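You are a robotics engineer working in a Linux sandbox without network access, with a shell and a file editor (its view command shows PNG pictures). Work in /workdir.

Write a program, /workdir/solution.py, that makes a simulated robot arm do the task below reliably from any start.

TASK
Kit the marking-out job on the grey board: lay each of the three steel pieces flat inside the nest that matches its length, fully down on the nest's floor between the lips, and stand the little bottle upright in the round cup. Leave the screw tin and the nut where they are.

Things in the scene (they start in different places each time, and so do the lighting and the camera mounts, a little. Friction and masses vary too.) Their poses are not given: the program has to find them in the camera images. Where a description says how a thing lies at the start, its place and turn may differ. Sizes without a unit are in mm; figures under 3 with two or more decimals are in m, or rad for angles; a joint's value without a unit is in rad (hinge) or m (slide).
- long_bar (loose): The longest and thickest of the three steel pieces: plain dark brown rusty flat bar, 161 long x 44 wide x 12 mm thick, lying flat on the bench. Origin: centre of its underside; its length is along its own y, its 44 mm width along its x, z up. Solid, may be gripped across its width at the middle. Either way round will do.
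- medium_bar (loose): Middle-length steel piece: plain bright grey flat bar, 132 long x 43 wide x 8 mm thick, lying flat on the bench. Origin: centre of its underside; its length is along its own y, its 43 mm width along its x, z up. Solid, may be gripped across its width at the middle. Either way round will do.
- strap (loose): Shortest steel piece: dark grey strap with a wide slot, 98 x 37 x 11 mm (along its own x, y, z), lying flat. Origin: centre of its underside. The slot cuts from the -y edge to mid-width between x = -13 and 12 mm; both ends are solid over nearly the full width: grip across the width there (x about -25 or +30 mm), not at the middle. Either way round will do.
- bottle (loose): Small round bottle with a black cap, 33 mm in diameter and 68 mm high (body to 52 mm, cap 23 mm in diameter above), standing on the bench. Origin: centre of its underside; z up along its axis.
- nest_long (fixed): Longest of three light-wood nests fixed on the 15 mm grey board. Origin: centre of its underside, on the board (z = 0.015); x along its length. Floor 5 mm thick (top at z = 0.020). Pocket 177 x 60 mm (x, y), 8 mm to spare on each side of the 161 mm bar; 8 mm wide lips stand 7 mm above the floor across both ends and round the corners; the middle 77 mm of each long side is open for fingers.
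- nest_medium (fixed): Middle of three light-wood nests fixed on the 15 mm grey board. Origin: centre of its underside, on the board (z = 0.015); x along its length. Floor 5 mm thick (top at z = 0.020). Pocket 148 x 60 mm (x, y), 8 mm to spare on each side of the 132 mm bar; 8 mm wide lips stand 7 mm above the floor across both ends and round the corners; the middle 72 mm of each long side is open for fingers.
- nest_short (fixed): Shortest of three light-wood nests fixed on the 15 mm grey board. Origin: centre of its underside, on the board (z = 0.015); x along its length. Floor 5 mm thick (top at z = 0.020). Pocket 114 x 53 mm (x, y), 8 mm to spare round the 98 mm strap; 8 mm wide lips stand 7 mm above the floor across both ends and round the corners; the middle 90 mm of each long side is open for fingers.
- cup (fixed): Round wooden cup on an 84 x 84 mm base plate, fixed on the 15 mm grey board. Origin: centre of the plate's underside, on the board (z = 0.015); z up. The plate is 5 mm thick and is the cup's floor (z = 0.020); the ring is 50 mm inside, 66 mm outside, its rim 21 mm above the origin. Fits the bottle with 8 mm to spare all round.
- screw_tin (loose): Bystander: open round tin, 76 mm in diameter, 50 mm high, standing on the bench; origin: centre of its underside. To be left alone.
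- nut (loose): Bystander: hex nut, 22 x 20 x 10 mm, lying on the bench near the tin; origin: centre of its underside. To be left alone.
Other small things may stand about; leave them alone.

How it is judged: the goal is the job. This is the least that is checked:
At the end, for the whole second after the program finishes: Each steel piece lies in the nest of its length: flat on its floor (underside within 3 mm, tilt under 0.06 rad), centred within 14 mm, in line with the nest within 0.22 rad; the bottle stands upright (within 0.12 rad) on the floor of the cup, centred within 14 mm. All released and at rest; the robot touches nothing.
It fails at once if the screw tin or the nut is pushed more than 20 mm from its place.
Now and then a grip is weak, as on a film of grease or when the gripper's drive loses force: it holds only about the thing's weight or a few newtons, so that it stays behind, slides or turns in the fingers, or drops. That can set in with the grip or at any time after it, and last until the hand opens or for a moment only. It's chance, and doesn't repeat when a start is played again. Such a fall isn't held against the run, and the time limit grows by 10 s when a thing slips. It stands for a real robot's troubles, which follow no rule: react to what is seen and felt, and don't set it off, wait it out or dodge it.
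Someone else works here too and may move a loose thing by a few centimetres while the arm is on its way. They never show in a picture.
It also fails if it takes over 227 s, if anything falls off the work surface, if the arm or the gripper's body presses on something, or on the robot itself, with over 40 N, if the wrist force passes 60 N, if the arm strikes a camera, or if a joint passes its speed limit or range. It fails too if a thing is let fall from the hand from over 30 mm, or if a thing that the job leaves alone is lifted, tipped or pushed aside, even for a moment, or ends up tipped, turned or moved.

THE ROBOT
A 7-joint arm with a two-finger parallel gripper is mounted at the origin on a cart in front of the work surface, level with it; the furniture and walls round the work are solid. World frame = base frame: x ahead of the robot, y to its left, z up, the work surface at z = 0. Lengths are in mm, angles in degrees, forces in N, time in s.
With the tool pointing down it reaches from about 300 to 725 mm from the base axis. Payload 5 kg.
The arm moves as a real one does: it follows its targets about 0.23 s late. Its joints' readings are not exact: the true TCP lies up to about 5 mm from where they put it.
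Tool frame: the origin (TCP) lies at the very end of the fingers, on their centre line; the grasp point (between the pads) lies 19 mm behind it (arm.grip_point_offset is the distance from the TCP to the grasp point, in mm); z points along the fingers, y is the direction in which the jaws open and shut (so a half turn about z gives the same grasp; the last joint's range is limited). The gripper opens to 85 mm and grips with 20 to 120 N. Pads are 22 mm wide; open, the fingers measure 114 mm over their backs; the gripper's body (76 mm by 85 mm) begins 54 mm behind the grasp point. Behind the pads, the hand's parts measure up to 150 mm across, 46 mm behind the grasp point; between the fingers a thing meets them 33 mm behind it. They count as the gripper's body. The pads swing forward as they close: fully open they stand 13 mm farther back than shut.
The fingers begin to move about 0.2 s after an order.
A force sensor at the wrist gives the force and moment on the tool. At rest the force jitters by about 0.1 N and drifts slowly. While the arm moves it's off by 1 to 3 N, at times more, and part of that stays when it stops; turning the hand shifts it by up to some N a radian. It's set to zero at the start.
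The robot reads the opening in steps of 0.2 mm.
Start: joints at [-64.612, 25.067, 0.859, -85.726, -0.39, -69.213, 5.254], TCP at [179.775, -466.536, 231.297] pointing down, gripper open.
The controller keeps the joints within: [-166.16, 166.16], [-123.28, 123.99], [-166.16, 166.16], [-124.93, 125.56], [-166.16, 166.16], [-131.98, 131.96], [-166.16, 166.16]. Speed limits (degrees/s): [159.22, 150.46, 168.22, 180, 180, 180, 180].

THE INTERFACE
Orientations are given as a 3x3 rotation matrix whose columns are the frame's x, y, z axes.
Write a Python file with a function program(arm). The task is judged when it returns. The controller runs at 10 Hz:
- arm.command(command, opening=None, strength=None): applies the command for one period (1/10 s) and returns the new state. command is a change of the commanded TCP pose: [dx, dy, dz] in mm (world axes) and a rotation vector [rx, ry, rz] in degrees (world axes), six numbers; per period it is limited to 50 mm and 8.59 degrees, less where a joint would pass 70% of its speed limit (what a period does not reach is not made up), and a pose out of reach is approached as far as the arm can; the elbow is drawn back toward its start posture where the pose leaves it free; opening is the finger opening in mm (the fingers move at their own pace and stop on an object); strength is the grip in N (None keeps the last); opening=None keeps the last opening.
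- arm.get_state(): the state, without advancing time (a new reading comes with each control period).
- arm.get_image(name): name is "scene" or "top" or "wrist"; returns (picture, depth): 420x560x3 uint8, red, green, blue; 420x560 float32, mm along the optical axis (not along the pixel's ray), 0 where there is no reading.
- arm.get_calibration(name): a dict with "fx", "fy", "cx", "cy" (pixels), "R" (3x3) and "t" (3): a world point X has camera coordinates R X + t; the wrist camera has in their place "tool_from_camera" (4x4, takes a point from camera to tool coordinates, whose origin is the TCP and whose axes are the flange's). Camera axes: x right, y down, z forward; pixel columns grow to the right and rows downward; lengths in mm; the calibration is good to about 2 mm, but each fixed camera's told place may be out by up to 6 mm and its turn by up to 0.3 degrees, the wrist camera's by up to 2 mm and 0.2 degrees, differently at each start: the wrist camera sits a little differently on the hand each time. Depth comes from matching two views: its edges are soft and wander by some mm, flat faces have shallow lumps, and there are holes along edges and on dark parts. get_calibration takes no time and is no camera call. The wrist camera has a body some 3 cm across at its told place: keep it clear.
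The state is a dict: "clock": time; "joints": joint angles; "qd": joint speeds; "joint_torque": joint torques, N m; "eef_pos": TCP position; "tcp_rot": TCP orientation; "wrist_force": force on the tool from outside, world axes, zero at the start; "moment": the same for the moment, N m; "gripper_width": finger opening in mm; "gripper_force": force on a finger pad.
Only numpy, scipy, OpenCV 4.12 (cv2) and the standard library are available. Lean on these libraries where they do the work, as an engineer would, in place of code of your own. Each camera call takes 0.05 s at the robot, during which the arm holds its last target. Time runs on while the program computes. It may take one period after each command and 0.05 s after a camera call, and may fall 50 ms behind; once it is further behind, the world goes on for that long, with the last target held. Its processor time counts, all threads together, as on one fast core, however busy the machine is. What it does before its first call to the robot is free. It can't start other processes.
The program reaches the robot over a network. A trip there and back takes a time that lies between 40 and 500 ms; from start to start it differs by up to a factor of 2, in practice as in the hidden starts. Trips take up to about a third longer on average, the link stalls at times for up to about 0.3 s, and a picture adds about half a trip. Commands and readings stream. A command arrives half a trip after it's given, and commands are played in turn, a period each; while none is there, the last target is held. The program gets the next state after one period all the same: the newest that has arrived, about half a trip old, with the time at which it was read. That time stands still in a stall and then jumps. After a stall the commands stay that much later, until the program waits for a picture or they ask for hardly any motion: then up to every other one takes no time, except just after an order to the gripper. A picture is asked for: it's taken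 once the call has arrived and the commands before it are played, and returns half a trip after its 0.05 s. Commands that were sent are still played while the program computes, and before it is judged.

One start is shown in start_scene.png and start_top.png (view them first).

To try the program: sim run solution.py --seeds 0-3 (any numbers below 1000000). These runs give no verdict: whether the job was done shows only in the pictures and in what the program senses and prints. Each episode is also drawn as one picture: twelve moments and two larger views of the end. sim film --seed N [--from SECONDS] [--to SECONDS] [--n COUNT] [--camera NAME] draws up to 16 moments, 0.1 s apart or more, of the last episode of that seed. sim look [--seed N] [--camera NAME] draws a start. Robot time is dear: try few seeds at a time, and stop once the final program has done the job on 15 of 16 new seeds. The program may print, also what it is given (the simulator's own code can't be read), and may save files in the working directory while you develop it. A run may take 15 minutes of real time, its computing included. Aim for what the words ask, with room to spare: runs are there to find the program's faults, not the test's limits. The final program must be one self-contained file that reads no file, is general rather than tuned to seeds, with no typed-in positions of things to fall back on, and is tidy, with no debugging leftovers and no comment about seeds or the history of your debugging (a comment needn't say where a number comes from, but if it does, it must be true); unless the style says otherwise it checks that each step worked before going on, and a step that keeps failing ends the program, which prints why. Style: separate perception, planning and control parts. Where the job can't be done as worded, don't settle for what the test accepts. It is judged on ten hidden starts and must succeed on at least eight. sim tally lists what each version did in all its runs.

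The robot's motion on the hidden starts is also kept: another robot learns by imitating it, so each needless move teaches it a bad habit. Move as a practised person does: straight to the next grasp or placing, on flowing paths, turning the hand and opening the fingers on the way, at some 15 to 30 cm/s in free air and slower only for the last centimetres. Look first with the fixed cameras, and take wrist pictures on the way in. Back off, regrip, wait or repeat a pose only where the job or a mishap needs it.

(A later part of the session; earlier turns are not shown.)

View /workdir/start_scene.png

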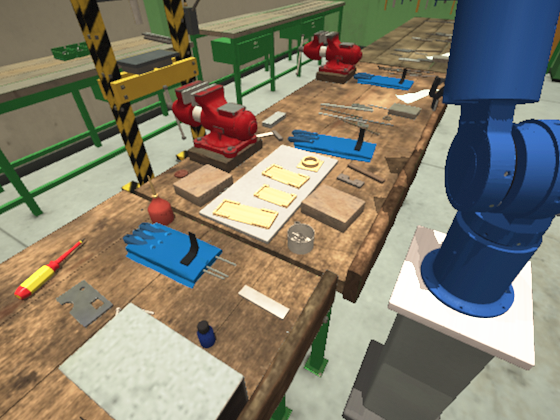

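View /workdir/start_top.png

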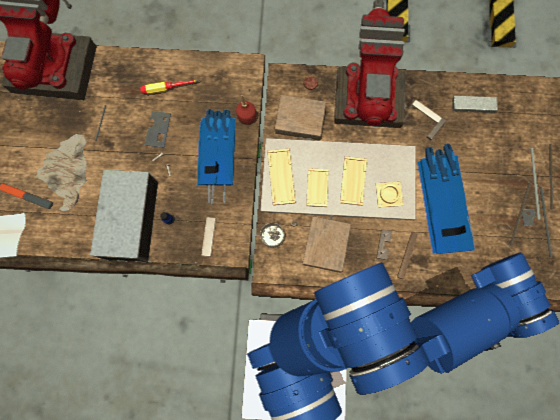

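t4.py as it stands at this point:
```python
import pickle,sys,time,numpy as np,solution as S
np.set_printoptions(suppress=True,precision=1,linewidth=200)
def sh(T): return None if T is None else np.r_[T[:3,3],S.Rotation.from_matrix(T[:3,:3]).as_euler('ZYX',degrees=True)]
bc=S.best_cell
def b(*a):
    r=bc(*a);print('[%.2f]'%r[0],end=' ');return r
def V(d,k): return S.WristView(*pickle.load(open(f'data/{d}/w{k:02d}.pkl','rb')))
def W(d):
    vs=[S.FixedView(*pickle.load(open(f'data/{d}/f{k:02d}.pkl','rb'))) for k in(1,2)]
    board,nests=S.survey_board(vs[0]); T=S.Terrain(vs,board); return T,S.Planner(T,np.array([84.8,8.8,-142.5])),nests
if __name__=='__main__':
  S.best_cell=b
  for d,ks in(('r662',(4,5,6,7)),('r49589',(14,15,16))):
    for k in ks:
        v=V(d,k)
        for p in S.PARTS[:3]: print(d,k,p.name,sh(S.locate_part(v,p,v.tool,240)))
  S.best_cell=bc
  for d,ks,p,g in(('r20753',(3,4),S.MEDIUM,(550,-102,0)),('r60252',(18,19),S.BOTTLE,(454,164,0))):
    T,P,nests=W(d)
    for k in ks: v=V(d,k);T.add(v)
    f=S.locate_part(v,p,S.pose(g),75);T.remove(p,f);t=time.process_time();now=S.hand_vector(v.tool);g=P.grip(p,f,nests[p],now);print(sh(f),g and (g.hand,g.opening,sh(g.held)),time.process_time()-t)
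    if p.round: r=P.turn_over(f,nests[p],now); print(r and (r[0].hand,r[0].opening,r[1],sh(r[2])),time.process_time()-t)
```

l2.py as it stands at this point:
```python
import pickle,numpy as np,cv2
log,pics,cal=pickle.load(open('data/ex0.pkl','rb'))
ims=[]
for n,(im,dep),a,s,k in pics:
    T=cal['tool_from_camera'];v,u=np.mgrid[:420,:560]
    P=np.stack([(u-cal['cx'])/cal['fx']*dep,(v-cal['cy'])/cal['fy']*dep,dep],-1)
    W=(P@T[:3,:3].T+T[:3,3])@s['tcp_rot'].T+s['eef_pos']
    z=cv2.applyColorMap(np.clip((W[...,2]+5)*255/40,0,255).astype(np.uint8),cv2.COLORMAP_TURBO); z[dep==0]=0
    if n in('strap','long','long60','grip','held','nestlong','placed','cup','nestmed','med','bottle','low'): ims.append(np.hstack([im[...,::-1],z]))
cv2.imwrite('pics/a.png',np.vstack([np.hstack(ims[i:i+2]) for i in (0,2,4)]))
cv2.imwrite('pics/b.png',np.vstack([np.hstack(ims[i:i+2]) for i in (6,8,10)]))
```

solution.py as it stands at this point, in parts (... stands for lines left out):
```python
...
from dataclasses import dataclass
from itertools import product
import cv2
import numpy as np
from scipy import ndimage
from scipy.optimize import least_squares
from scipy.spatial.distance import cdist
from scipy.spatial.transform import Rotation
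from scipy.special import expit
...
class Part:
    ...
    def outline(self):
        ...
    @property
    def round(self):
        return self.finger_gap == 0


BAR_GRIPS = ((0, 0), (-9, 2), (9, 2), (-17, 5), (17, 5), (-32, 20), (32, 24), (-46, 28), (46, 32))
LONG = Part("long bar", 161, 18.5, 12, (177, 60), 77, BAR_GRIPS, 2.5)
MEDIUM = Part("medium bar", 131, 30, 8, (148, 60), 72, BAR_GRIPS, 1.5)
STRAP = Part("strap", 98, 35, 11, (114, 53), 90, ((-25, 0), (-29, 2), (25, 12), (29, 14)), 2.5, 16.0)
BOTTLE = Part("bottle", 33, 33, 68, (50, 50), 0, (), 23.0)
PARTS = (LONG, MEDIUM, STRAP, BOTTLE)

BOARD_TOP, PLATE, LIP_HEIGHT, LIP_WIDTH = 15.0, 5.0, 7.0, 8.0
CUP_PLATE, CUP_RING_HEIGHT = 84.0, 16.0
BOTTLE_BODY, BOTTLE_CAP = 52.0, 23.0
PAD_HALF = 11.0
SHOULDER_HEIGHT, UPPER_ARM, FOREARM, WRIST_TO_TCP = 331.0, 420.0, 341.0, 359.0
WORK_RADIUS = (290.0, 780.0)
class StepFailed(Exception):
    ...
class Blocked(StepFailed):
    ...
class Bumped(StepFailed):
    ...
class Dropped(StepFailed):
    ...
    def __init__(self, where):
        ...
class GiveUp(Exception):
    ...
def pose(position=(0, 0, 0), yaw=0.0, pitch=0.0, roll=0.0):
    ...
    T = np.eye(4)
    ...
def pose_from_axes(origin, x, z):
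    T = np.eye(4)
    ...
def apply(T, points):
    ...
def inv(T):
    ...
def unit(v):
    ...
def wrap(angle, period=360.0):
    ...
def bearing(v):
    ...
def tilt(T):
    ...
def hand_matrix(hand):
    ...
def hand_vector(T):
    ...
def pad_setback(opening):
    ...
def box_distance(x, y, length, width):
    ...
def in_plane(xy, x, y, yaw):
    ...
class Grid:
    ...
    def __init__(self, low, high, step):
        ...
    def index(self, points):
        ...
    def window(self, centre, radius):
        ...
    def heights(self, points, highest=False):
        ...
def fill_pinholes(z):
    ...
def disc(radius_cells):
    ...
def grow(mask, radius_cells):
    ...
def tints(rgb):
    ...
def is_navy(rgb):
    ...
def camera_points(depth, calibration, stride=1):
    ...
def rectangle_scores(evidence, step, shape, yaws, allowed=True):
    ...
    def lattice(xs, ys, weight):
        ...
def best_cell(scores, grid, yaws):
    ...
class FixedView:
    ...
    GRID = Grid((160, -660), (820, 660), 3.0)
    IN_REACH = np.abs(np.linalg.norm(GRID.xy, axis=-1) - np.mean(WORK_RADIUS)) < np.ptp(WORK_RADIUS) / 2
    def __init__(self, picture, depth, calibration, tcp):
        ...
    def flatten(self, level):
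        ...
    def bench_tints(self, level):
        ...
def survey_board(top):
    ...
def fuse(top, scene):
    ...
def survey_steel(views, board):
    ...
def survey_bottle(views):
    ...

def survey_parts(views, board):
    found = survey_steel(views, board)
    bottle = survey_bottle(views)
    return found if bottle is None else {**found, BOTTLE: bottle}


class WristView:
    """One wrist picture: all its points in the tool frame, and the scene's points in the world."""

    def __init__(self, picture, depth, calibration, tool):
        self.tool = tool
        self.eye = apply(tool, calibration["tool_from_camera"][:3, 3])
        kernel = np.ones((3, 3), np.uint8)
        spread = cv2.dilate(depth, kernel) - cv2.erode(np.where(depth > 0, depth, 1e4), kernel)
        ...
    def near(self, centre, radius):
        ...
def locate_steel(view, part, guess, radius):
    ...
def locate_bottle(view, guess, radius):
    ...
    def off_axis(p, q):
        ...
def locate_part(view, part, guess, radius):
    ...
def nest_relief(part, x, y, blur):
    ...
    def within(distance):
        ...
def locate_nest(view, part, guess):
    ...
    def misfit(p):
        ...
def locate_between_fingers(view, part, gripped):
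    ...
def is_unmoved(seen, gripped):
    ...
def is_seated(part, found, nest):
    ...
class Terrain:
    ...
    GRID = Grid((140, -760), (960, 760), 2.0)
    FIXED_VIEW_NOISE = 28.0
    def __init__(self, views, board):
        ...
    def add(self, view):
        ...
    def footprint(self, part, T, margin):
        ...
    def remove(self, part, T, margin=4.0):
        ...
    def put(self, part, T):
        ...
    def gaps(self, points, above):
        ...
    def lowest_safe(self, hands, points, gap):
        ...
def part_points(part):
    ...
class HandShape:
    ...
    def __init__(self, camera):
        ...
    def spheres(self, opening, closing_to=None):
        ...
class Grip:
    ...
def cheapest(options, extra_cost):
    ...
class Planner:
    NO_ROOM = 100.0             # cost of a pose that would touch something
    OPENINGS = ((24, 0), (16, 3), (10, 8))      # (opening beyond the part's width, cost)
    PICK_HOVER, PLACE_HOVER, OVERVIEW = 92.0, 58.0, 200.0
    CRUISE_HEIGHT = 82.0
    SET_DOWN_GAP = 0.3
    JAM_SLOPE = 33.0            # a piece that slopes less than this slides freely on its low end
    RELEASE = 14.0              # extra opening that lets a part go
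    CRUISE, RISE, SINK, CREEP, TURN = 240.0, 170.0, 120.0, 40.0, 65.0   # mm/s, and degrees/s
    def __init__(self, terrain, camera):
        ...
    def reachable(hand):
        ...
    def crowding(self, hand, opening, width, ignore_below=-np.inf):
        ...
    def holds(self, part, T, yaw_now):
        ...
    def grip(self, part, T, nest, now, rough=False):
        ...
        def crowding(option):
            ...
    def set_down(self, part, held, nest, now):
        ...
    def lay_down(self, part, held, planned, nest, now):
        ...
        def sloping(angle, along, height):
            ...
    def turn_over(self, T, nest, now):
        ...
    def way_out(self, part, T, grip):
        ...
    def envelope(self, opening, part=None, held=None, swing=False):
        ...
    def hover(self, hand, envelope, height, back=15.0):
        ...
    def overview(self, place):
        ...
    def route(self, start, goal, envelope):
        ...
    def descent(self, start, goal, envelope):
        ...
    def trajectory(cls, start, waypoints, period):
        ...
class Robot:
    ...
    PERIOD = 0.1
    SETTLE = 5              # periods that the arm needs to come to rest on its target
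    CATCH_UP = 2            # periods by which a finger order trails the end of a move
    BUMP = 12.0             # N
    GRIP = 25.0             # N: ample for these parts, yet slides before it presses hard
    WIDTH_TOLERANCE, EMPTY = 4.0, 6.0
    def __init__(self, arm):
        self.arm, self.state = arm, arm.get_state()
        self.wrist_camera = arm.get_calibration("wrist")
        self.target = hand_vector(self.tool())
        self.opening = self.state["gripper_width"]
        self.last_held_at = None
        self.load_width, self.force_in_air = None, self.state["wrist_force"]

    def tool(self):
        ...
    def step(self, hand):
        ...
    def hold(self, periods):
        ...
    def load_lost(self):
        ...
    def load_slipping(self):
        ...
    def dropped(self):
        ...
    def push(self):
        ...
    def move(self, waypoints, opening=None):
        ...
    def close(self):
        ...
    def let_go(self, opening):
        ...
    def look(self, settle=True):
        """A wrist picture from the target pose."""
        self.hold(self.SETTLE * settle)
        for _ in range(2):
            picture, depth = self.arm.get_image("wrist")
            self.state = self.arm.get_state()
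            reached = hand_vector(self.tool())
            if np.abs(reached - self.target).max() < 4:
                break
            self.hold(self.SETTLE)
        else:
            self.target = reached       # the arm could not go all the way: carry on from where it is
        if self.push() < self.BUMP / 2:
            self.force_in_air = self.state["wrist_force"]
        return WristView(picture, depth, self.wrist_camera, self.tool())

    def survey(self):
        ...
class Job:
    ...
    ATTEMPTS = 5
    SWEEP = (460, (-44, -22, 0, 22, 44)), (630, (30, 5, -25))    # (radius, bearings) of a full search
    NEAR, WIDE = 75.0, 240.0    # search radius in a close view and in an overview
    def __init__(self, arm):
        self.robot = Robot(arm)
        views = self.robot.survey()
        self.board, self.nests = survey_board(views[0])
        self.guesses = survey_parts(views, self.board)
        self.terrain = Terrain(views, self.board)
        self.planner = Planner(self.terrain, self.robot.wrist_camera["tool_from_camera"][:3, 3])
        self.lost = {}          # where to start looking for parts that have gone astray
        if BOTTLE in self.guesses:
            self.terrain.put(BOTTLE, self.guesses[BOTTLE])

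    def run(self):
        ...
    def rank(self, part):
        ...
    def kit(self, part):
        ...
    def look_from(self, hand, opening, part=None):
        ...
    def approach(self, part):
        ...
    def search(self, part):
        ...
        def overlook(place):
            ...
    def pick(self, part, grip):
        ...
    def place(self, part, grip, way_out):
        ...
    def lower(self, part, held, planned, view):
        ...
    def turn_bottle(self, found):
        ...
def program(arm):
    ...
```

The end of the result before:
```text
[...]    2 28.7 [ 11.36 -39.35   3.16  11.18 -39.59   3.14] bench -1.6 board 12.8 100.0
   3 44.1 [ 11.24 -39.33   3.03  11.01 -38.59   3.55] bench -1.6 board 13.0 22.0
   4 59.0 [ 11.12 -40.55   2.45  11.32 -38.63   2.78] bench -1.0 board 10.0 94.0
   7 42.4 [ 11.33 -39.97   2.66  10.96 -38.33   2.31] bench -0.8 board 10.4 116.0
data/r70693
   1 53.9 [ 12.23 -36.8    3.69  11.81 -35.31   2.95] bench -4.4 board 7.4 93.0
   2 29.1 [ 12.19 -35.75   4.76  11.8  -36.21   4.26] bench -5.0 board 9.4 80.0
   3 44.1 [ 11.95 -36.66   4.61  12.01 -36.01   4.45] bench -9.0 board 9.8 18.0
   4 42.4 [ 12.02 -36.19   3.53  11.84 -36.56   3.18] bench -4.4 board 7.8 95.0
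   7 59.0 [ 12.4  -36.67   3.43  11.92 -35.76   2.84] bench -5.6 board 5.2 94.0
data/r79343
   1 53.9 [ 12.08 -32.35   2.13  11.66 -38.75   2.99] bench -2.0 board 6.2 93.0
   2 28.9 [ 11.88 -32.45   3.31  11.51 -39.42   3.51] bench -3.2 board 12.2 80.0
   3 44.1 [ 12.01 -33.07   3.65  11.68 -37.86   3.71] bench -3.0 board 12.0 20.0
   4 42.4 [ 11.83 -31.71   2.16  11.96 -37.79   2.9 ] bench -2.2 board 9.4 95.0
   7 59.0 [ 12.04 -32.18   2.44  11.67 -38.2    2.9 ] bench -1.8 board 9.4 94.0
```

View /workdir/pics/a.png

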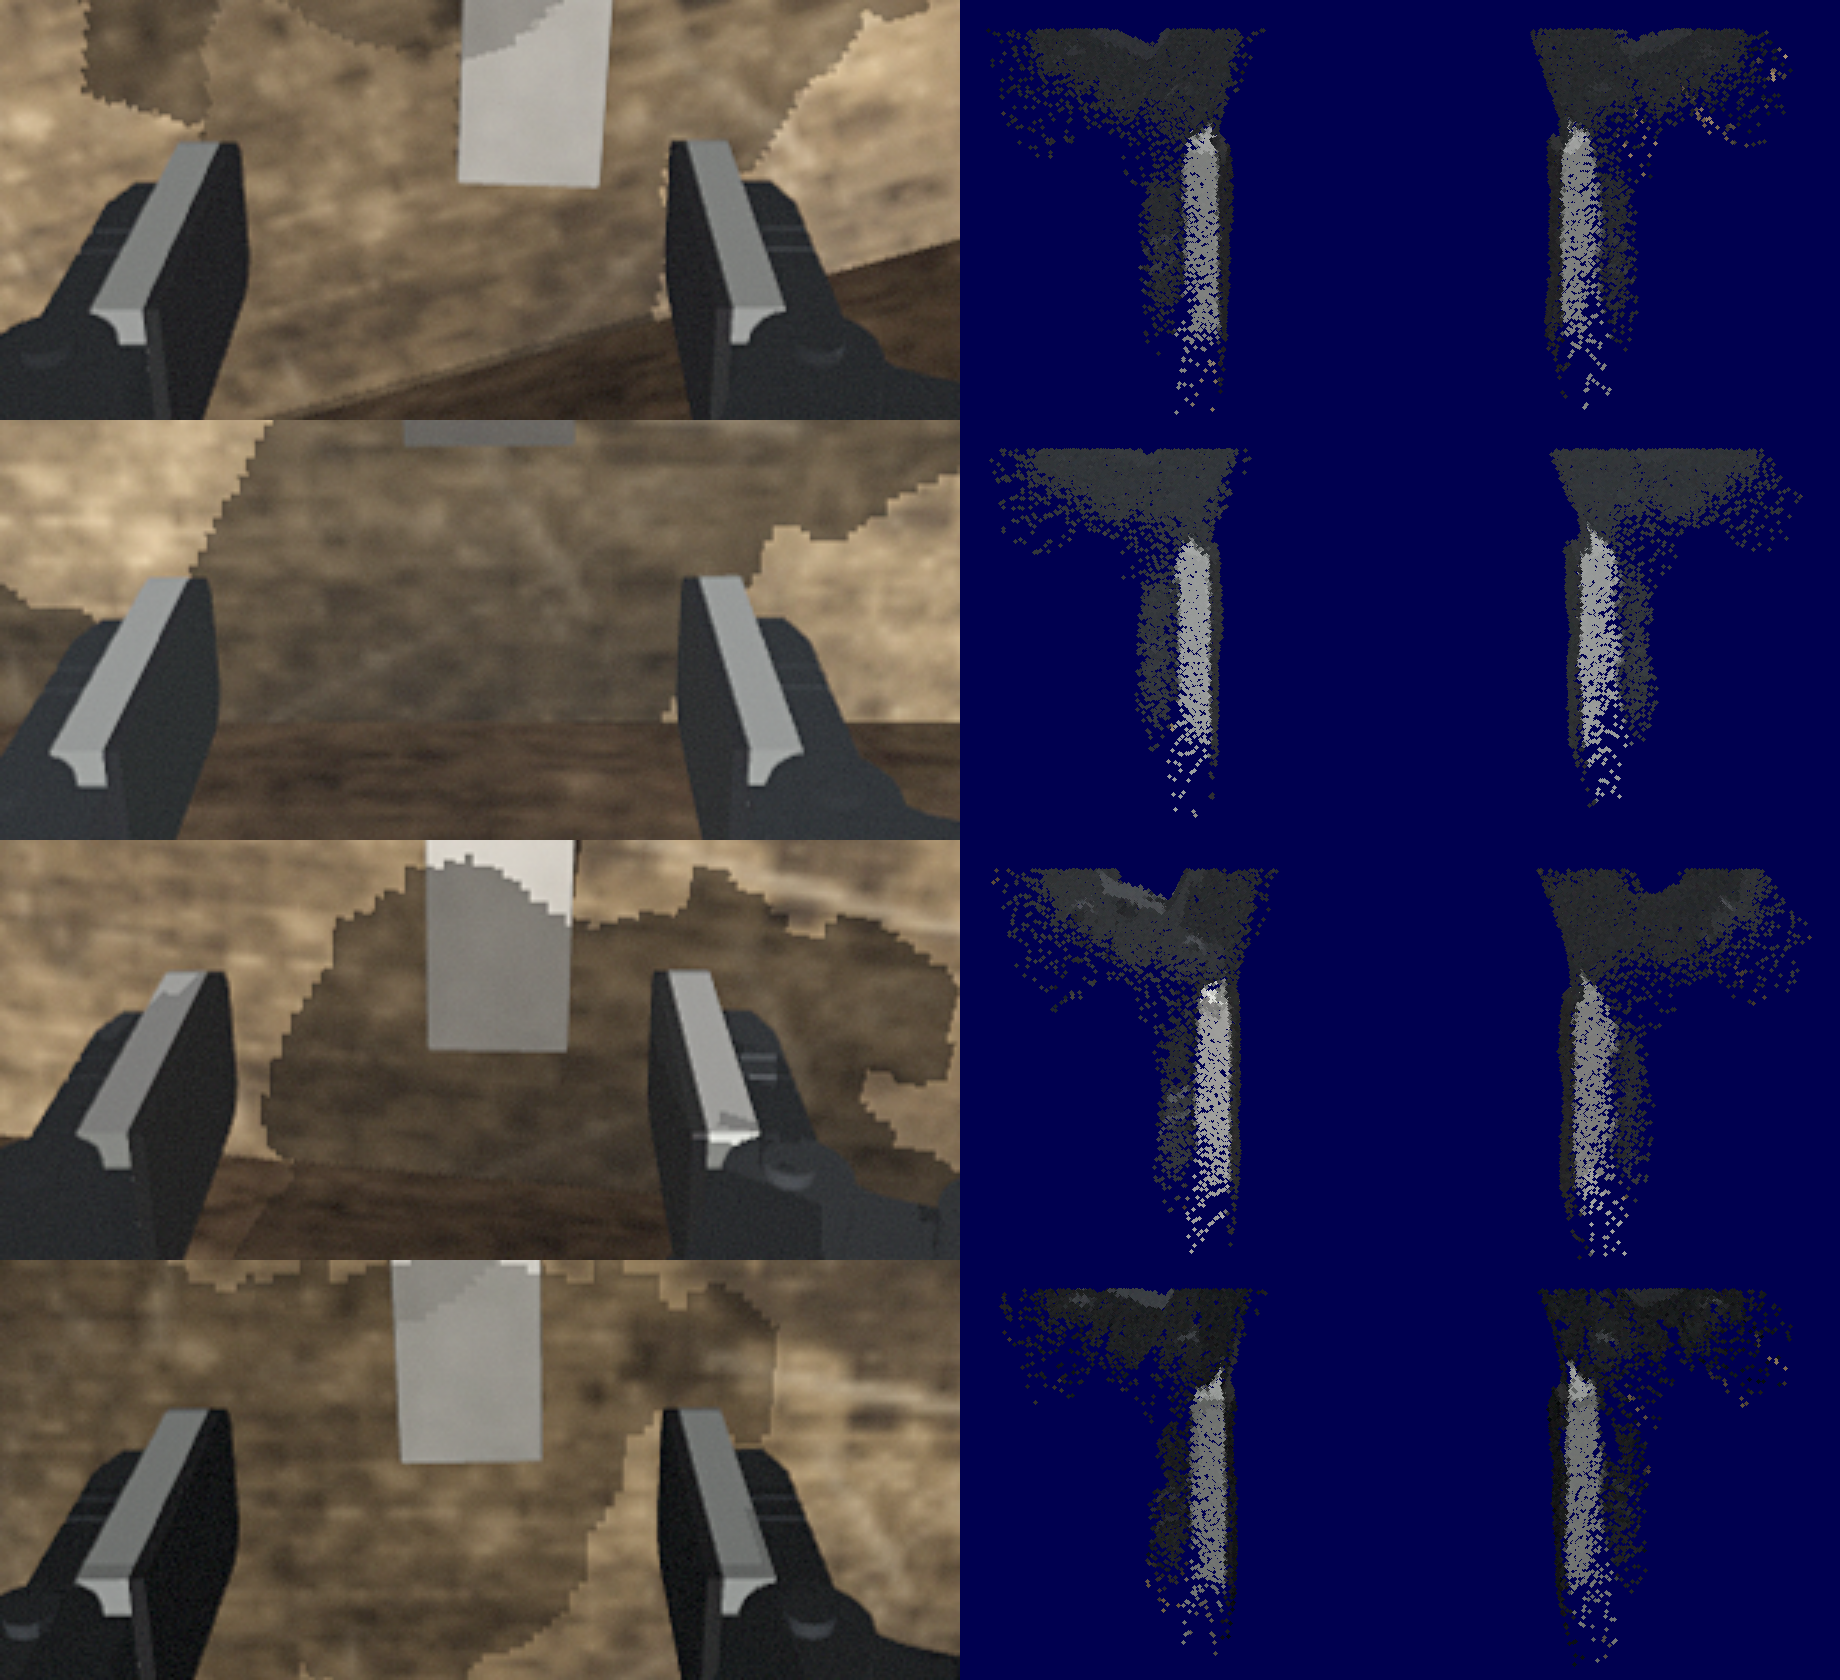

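```bash
cd /workdir && cat > t9.py <<'E'
from t4 import *
import glob,cv2
from solution import *
np.set_printoptions(precision=2)
def locate_fingers(picture, depth, calibration, opening):
    mount = calibration["tool_from_camera"]
    eye, rays = mount[:3, 3], camera_points(np.ones_like(depth), calibration)[depth.shape[0] // 2:] @ mount[:3, :3].T
    picture, depth = picture[depth.shape[0] // 2:], depth[depth.shape[0] // 2:]
    def on_plane(x, rays):
        return eye + rays * ((x - eye[0]) / rays[..., :1]) + [0, 0, pad_setback(opening)]
    _, y, z = np.moveaxis(on_plane(PAD_HALF, rays), -1, 0)
    grey, ends = picture.mean(-1), []
    for side in -1, 1:
        zone = (np.abs(side * y - opening / 2 - 3) < 7) & (z > -56) & (z < -20)
        face = zone & (z > -32)
        dark, light = np.percentile(grey[face], [20, 85])
        labels, _ = ndimage.label(zone & (grey > (dark + light) / 2))
        strip = labels == 1 + np.argmax(np.bincount(labels[face], minlength=2)[1:])
        face &= strip & (depth > 0)
        x = eye[0] + np.median(rays[face, 0] * depth[face])
        ends.append([x, np.median(on_plane(x, rays[face])[:, 1]), np.percentile(on_plane(x, rays[strip])[:, 2], 1)])
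    return np.array(ends)
for d in sorted(glob.glob('data/r*')):
    log=pickle.load(open(d+'/log.pkl','rb')); P=np.array([s['eef_pos'] for _,_,s in log]); print(d)
    for k in (1,2,3,4,7):
        im,dep,cal,T=pickle.load(open(f'{d}/w{k:02d}.pkl','rb'))[:4]
        i=np.argsort(np.linalg.norm(P-T[:3,3],axis=1))[0]; w=log[i][2]['gripper_width']
        v=S.WristView(im,dep,cal,T); z=v.points[:,2]; h=np.histogram(z,np.arange(5,25,.2)); bz=h[1][np.argmax(h[0])]
        h=np.histogram(z,np.arange(-9,5,.2)); b0=h[1][np.argmax(h[0])]
        t=time.process_time(); e=locate_fingers(im,dep,cal,w); t=time.process_time()-t
        print('  ',k,round(w,1),e.mean(0),e[1]-e[0]-[0,w,0],'bench %.1f board %.1f'%(b0,bz),T[2,3].round(),round(t,3))
E
python t9.py
```

```text
data/r20753
   1 53.9 [ 11.81  -0.49 -42.45] [-0.03  8.23  0.92] bench -1.0 board 7.0 93.0 0.178
   2 28.9 [ 11.73  -0.5  -42.39] [0.12 8.27 0.5 ] bench -1.8 board 12.6 80.0 0.024
   3 44.1 [ 11.95  -0.51 -42.84] [0.33 8.   0.03] bench -9.0 board 12.6 21.0 0.022
   4 59.0 [ 11.66  -0.54 -42.2 ] [0.23 8.27 0.15] bench -3.6 board 7.8 94.0 0.023
   7 59.0 [ 11.55  -0.48 -42.07] [-0.14  8.3   0.63] bench -1.0 board 14.2 112.0 0.032
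data/r27517
   1 59.0 [ 12.33   0.13 -43.08] [0.31 7.8  0.04] bench -0.6 board 10.2 94.0 0.026
   2 33.2 [ 12.31   0.2  -43.34] [-0.04  8.62  0.53] bench -1.4 board 13.2 81.0 0.033
   3 49.0 [ 12.12   0.06 -43.14] [ 0.54  8.14 -0.26] bench -1.4 board 13.4 22.0 0.023
   4 42.4 [ 11.97   0.18 -42.89] [-0.17  8.21  1.13] bench -0.6 board 14.4 95.0 0.022
   7 53.9 [ 12.26   0.14 -43.25] [0.22 8.02 0.17] bench -0.8 board 7.0 95.0 0.023
data/r32042
   1 42.4 [ 11.64   0.98 -43.06] [0.02 7.86 0.33] bench -0.6 board 11.4 94.0 0.027
   2 19.1 [ 11.56   0.96 -42.41] [ 0.49  8.02 -0.09] bench -1.6 board 13.8 82.0 0.021
   3 32.6 [  1.09  -1.9  -37.61] [-21.2    1.91  11.29] bench -2.0 board 13.4 24.0 0.023
   4 59.0 [ 11.59   0.88 -42.54] [ 0.36  7.6  -0.03] bench -0.6 board 6.6 94.0 0.022
   7 45.9 [ 11.5    0.96 -42.76] [-0.02  7.89  0.33] bench -0.8 board 7.2 93.0 0.022
data/r41009
   1 42.4 [ 11.05  -1.25 -42.34] [-0.07  8.2   0.55] bench -1.0 board 10.6 95.0 0.022
   2 19.1 [ 11.08  -1.21 -42.19] [-0.26  8.24  0.85] bench -2.4 board 13.0 82.0 0.022
   3 32.6 [ 11.16  -1.27 -42.49] [0.02 8.01 0.81] bench -2.0 board 12.8 23.0 0.022
   4 53.9 [ 10.85  -1.31 -42.06] [0.18 8.4  0.65] bench -1.6 board 6.6 94.0 0.021
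   7 59.0 [ 11.06  -1.23 -42.28] [-0.06  8.12  0.52] bench -1.0 board 10.0 95.0 0.021
data/r46556
   1 42.4 [ 10.68   0.14 -42.29] [ 0.41  8.57 -0.08] bench -2.6 board 24.2 95.0 0.022
   2 19.1 [ 10.87   0.2  -42.36] [0.02 8.32 0.44] bench -3.8 board 10.8 82.0 0.024
   3 32.6 [ 10.74   0.14 -42.27] [0.26 8.3  0.87] bench -3.6 board 11.8 20.0 0.021
   4 53.9 [ 10.74   0.19 -42.35] [0.02 8.46 0.85] bench -1.4 board 6.8 93.0 0.022
   7 59.0 [ 10.65   0.12 -42.38] [ 0.18  8.5  -0.17] bench -3.8 board 7.6 94.0 0.03
data/r48632
   1 53.9 [ 10.68  -0.23 -42.13] [ 0.37  8.21 -0.17] bench -2.4 board 5.6 93.0 0.022
   2 53.9 [ 10.58  -0.17 -42.14] [ 0.02  8.25 -0.01] bench -2.0 board 6.4 91.0 0.024
   3 53.9 [ 10.55  -0.23 -42.1 ] [ 0.3   8.33 -0.38] bench -1.8 board 6.2 91.0 0.022
   4 29.1 [ 10.64  -0.17 -41.92] [0.1  8.06 0.35] bench -2.8 board 12.2 80.0 0.022
   7 85.1 [ 10.38  -0.29 -41.05] [0.15 8.37 0.22] bench -0.4 board 14.0 200.0 0.023
data/r49300
   1 53.9 [ 10.65   0.38 -42.23] [-0.13  7.9   0.18] bench -0.2 board 7.6 94.0 0.022
   2 28.9 [ 10.84   0.4  -42.27] [-0.02  7.89  0.36] bench -3.2 board 12.6 81.0 0.022
   3 44.1 [ 10.53   0.39 -42.08] [-0.3   7.89  0.4 ] bench -3.2 board 12.6 23.0 0.022
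   4 42.4 [ 10.6    0.36 -42.19] [0.   8.08 0.46] bench -0.4 board 11.2 95.0 0.021
   7 59.0 [ 10.39   0.27 -41.64] [ 0.12  8.13 -0.13] bench -1.6 board 9.8 95.0 0.021
data/r49473
   1 59.0 [ 11.32   0.77 -43.05] [0.23 7.59 0.14] bench 0.2 board 12.0 94.0 0.027
   2 33.8 [ 10.79   0.72 -42.72] [0.31 8.2  0.29] bench -0.6 board 14.0 81.0 0.023
   3 49.0 [ 11.12   0.74 -43.13] [0.13 7.96 0.28] bench -1.2 board 13.8 24.0 0.022
   4 42.4 [ 11.16   0.72 -42.99] [0.38 8.01 0.11] bench 0.6 board 13.0 95.0 0.021
   7 53.9 [ 11.13   0.81 -43.07] [-0.12  7.93  0.6 ] bench -0.0 board 14.8 94.0 0.022
data/r49589
   1 53.9 [ 13.11   0.53 -41.3 ] [-0.07  8.33  0.56] bench -2.8 board 5.2 93.0 0.021
   2 29.1 [ 13.     0.63 -41.41] [-0.51  8.15  1.2 ] bench -2.2 board 11.2 80.0 0.021
   3 44.1 [ 12.99   0.49 -41.1 ] [0.2  8.23 0.13] bench -9.0 board 11.4 20.0 0.022
   4 42.4 [ 13.13   0.43 -41.51] [ 0.62  8.37 -0.38] bench -2.6 board 9.8 95.0 0.021
   7 59.0 [ 13.08   0.54 -41.18] [-0.09  8.19  0.27] bench -3.0 board 7.8 95.0 0.023
data/r60252
   1 53.9 [ 12.09   0.19 -40.59] [-0.32  8.2   1.35] bench -3.6 board 5.0 93.0 0.022
   2 29.1 [ 11.74   0.07 -40.14] [0.01 8.32 0.48] bench -3.8 board 10.0 80.0 0.021
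   3 44.1 [ 11.82   0.03 -40.39] [ 0.36  8.33 -0.02] bench -9.0 board 10.2 20.0 0.025
   4 59.0 [ 11.88   0.18 -40.32] [-0.37  8.26  0.95] bench -3.6 board 7.2 93.0 0.022
   7 33.6 [ 11.71  -0.   -40.16] [ 0.39  8.53 -0.06] bench -3.6 board 11.2 110.0 0.021
data/r662
   1 53.9 [ 12.01   0.73 -43.79] [-0.04  8.09  0.5 ] bench 0.4 board 8.4 93.0 0.022
   2 28.7 [ 11.92   0.7  -43.67] [0.18 8.24 0.22] bench 0.8 board 14.6 80.0 0.022
   3 44.1 [ 11.94   0.67 -43.71] [ 0.41  8.09 -0.08] bench -9.0 board 14.4 23.0 0.024
   4 59.0 [ 12.17   0.82 -43.71] [-0.29  7.73  0.81] bench 1.0 board 11.8 94.0 0.022
   7 59.0 [ 12.23   0.79 -43.79] [-0.17  7.69  0.65] bench 1.2 board 15.8 113.0 0.022
data/r6844
   1 53.9 [ 11.13  -0.49 -42.64] [0.11 8.05 0.31] bench -0.8 board 7.2 93.0 0.024
   2 28.7 [ 11.16  -0.48 -42.65] [0.01 8.12 0.46] bench -1.6 board 12.8 100.0 0.025
   3 44.1 [ 11.08  -0.55 -42.5 ] [ 0.37  8.   -0.19] bench -1.6 board 13.0 22.0 0.021
   4 59.0 [ 11.19  -0.49 -42.67] [ 0.04  7.83 -0.03] bench -1.0 board 10.0 94.0 0.021
   7 42.4 [ 11.08  -0.52 -42.82] [0.23 8.14 0.15] bench -0.8 board 10.4 116.0 0.02
data/r70693
   1 53.9 [ 12.09  -0.45 -39.71] [0.55 8.67 0.17] bench -4.4 board 7.4 93.0 0.021
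   2 29.1 [ 11.94  -0.35 -39.22] [0.25 8.49 0.63] bench -5.0 board 9.4 80.0 0.022
   3 44.1 [ 11.95  -0.3  -39.63] [-0.18  8.45  0.74] bench -9.0 board 9.8 18.0 0.023
   4 42.4 [ 11.91  -0.37 -39.34] [-0.02  8.68  0.52] bench -4.4 board 7.8 95.0 0.021
   7 59.0 [ 12.14  -0.41 -39.77] [ 0.46  8.46 -0.15] bench -5.6 board 5.2 94.0 0.024
data/r79343
   1 53.9 [ 12.05   1.66 -42.1 ] [ 0.6   8.4  -0.34] bench -2.0 board 6.2 93.0 0.024
   2 28.9 [ 11.74   1.75 -41.89] [0.11 8.48 0.14] bench -3.2 board 12.2 80.0 0.021
   3 44.1 [ 11.87   1.78 -41.83] [0.04 8.34 0.42] bench -3.0 board 12.0 20.0 0.02
   4 42.4 [ 12.01   1.83 -42.27] [-0.34  8.32  0.92] bench -2.2 board 9.4 95.0 0.02
   7 59.0 [ 11.93   1.68 -41.91] [0.48 8.37 0.26] bench -1.8 board 9.4 94.0 0.022
```

```bash
cd /workdir && sed -i '/^for d in sorted/,$d' t9.py && cat >> t9.py <<'E'
for d in sorted(glob.glob('data/r*')):
    log=pickle.load(open(d+'/log.pkl','rb')); P=np.array([s['eef_pos'] for _,_,s in log]); o=[]
    for k in range(1,12):
        try: im,dep,cal,T=pickle.load(open(f'{d}/w{k:02d}.pkl','rb'))[:4]
        except: break
        i=np.argsort(np.linalg.norm(P-T[:3,3],axis=1))[0]; w=log[i][2]['gripper_width']
        if T[2,3]<85 or T[2,3]>125 or w<40 or w>70: continue
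        e=locate_fingers(im,dep,cal,w); s=(e[1,1]-e[0,1])/(w+8.15); eye=cal['tool_from_camera'][:3,3]
        v=S.WristView(im,dep,cal,T); z=v.points[:,2]; z=z[(z>-8)&(z<4)&v.near(T[:,3],90)]; b0=np.median(z); b0=np.median(z[abs(z-b0)<1.2])
        m=eye+(e.mean(0)-eye)/s
        o.append([100*(s-1),*m,b0,b0+(s-1)*(T[2,3]+142)+m[2]+42.4, b0+1.3*(e.mean(0)[2]+42.5)])
    o=np.array(o); print(d[5:].ljust(7),len(o),o.mean(0),o.std(0),o[:,-2])
E
python t9.py
```

```text
r20753  5 [  0.13  11.84  -0.5  -42.47  -1.49  -1.24  -1.28] [0.08 0.08 0.03 0.12 0.95 1.04 1.  ] [-0.72 -2.72  0.26 -2.01 -0.99]
r27517  5 [ -0.26  12.04   0.14 -42.86  -0.53  -1.62  -1.33] [0.22 0.06 0.03 0.2  0.27 0.53 0.45] [-1.8  -0.73 -1.92 -2.26 -1.38]
r32042  4 [ -0.58  11.1    0.88 -42.12  -0.27  -1.38  -0.53] [0.15 0.09 0.05 0.29 0.46 0.66 0.7 ] [-1.91 -1.62 -1.75 -0.25]
r41009  4 [  0.14  11.09  -1.25 -42.37  -1.1   -0.72  -0.74] [0.16 0.04 0.01 0.08 0.37 0.31 0.32] [-0.68 -0.39 -0.58 -1.23]
r46556  4 [  0.59  11.11   0.18 -42.9   -2.19  -1.27  -1.94] [0.14 0.11 0.04 0.13 0.78 0.82 0.83] [-1.26 -0.62 -2.6  -0.59]
r48632  5 [  0.26  10.78  -0.17 -42.39  -1.98  -1.36  -1.5 ] [0.11 0.05 0.04 0.11 0.37 0.45 0.38] [-1.87 -1.32 -1.08 -0.69 -1.85]
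r49300  4 [ -0.21  10.39   0.33 -41.78  -0.39  -0.27   0.28] [0.14 0.06 0.04 0.18 0.48 0.34 0.43] [-0.52 -0.5  -0.38  0.3 ]
r49473  4 [ -0.51  10.83   0.72 -42.51   0.25  -1.09  -0.42] [0.21 0.09 0.04 0.21 0.42 0.57 0.42] [-1.28 -0.21 -1.09 -1.8 ]
r49589  4 [  0.23  13.27   0.52 -41.53  -2.63  -1.22  -1.08] [0.14 0.12 0.04 0.26 0.2  0.26 0.09] [-1.18 -0.87 -1.61 -1.23]
r60252  3 [  0.27  12.13   0.14 -40.73  -3.73  -1.41  -1.06] [0.22 0.1  0.07 0.22 0.4  0.1  0.38] [-1.44 -1.27 -1.52]
r662    4 [ -0.5   11.81   0.76 -43.29   0.78  -1.32  -0.9 ] [0.23 0.1  0.04 0.24 0.66 0.68 0.72] [-0.85 -0.99 -0.95 -2.49]
r6844   4 [ -0.25  10.97  -0.54 -42.47  -0.82  -1.49  -1.1 ] [0.17 0.08 0.03 0.22 0.21 0.33 0.25] [-1.04 -1.97 -1.44 -1.5 ]
r70693  4 [  0.81  12.62  -0.36 -40.44  -4.76  -0.84  -1.  ] [0.22 0.09 0.05 0.13 0.48 0.83 0.62] [-0.4   0.1  -2.13 -0.93]
r79343  4 [  0.35  12.24   1.74 -42.42  -1.93  -1.09  -1.36] [0.03 0.06 0.07 0.14 0.32 0.38 0.43] [-0.92 -1.54 -0.56 -1.36]
```

```bash
cd /workdir && cat > e1.py <<'E'
exec(open('ed.py').read())
rep('''class WristView:
''','''class WristCamera:
    """Makes wrist views. The light strips on the fingers' edges show in each picture at a known
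    place, which gives away the errors of the camera's told place and of its depth scale."""

    STRIP_END, STRIP_SPREAD = np.array([11.5, 0, -42.8]), 8.15      # with the fingers shut

    def __init__(self, calibration):
        self.calibration, self.mount = calibration, calibration["tool_from_camera"]
        self.eye, self.errors = self.mount[:3, 3], []

    def strip_ends(self, picture, depth, opening):
        """Where the upper end of each strip seems to be: on its pixel's ray, in the strip's plane."""
        def on_plane(x, rays):
            return self.eye + rays * ((x - self.eye[0]) / rays[..., :1]) + [0, 0, pad_setback(opening)]

        rays = camera_points(np.ones_like(depth), self.calibration)
        rays, picture, depth = (image[len(image) // 2:] for image in (rays, picture, depth))
        rays, grey = rays @ self.mount[:3, :3].T, cv2.cvtColor(picture, cv2.COLOR_RGB2GRAY)
        _, y, z = np.moveaxis(on_plane(PAD_HALF, rays), -1, 0)
        for side in -1, 1:
            zone = (np.abs(side * y - opening / 2 - 3) < 7) & (z > -56) & (z < -20)
            face = zone & (z > -32)
            labels, _ = ndimage.label(zone & (grey > np.percentile(grey[face], [20, 85]).mean()))
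            strip = labels == 1 + np.argmax(np.bincount(labels[face], minlength=2)[1:])
            face &= strip & (depth > 0)
            if face.sum() > 50:
                x = self.eye[0] + np.median(rays[face, 0] * depth[face])
                yield np.array([x, np.median(on_plane(x, rays[face])[:, 1]),
                                np.percentile(on_plane(x, rays[strip])[:, 2], 1)])

    def view(self, picture, depth, tool, opening):
        ends = list(self.strip_ends(picture, depth, opening)) if opening > 25 else []
        if len(ends) == 2:
            scale = (ends[1][1] - ends[0][1]) / (opening + self.STRIP_SPREAD)
            shift = self.STRIP_END - self.eye - (np.mean(ends, axis=0) - self.eye) / scale
            if abs(scale - 1) < 0.025 and np.abs(shift).max() < 4 and abs(ends[1][2] - ends[0][2]) < 2.5:
                self.errors.append([scale, *shift])
        scale, *shift = np.median(self.errors, axis=0) if self.errors else (1, 0, 0, 0)
        calibration = {**self.calibration, "tool_from_camera": pose(shift) @ self.mount}
        return WristView(picture, depth / np.float32(scale), calibration, tool)


class WristView:
''')
rep('self.wrist_camera = arm.get_calibration("wrist")','self.camera = WristCamera(arm.get_calibration("wrist"))')
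rep('return WristView(picture, depth, self.wrist_camera, self.tool())','return self.camera.view(picture, depth, self.tool(), self.state["gripper_width"])')
rep('self.robot.wrist_camera["tool_from_camera"][:3, 3])','self.robot.camera.eye)')
rep('BAR_GRIPS, 1.5)','BAR_GRIPS, 1.3)')
save()
E
python e1.py; cat > t10.py <<'E'
from t4 import *
import glob,cv2
# corrected views of older recordings, and the bottle's profile in the hand
def views(d):
    log=pickle.load(open(d+'/log.pkl','rb')); P=np.array([s['eef_pos'] for _,_,s in log]); cam=None; i0=0
    for f in sorted(glob.glob(d+'/w*.pkl')):
        im,dep,cal,T=pickle.load(open(f,'rb')); cam=cam or S.WristCamera(cal)
        D=np.linalg.norm(P-T[:3,3],axis=1)
        if D.min()>1: continue
        c=np.flatnonzero(D<D.min()+.05); i=c[-1]; st=log[i][2]
        yield f,cam.view(im,dep,T,st['gripper_width']),st,cam
if __name__=='__main__':
  tiles=[];keep=[]
  for d in sorted(glob.glob('data/r*')):
    for f,v,st,cam in views(d):
        q=v.local[abs(v.local[:,1])<4]
        if 30.5<st['gripper_width']<32.5 and st['gripper_force']>1 or (45<st['gripper_width']<49 and 35<v.tool[2,3]<55):
            c=np.full((330,300,3),255,'u1')
            for p in q: cv2.circle(c,(int(120+3*p[0]),int(170+3*p[2])),1,(0,0,0),-1)
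            pr=np.array([(-10,68),(10,68),(10,47),(15.3,41),(15.3,0)]); cv2.polylines(c,[np.int32(np.c_[120+3*pr[:,0],170+3*(23-pr[:,1])])],False,(0,0,255))
            cv2.putText(c,f[5:-4],(5,15),0,.5,(255,0,0)); tiles.append(c); keep.append((f,v))
    print(d,len(cam.errors),np.round(np.median(cam.errors,0),3).tolist())
  pickle.dump(keep,open('data/bottles.pkl','wb'))
  while len(tiles)%6: tiles.append(tiles[0]*0)
  cv2.imwrite('pics/a.png',np.vstack([np.hstack(tiles[i:i+6]) for i in range(0,len(tiles),6)]))
E
python t10.py
```

View /workdir/pics/a.png

```text
data/r20753 10 [1.0, -0.271, 0.517, -0.312]
data/r27517 10 [0.998, -0.56, -0.148, 0.19]
data/r32042 5 [0.994, 0.49, -1.005, -0.815]
data/r41009 10 [1.001, 0.384, 1.264, -0.379]
data/r46556 10 [1.006, 0.464, -0.194, -0.09]
data/r48632 13 [1.002, 0.798, 0.153, -0.628]
data/r49300 9 [0.996, 1.174, -0.347, -1.16]
data/r49473 10 [0.997, 0.638, -0.709, -0.177]
data/r49589 11 [1.001, -1.668, -0.546, -1.436]
data/r60252 14 [1.004, -0.608, -0.102, -2.133]
data/r662 15 [0.997, -0.323, -0.719, 0.755]
data/r6844 22 [0.996, 0.567, 0.504, -0.437]
data/r70693 8 [1.005, -0.934, 0.27, -2.63]
data/r79343 10 [1.004, -0.734, -1.733, -0.36]
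```

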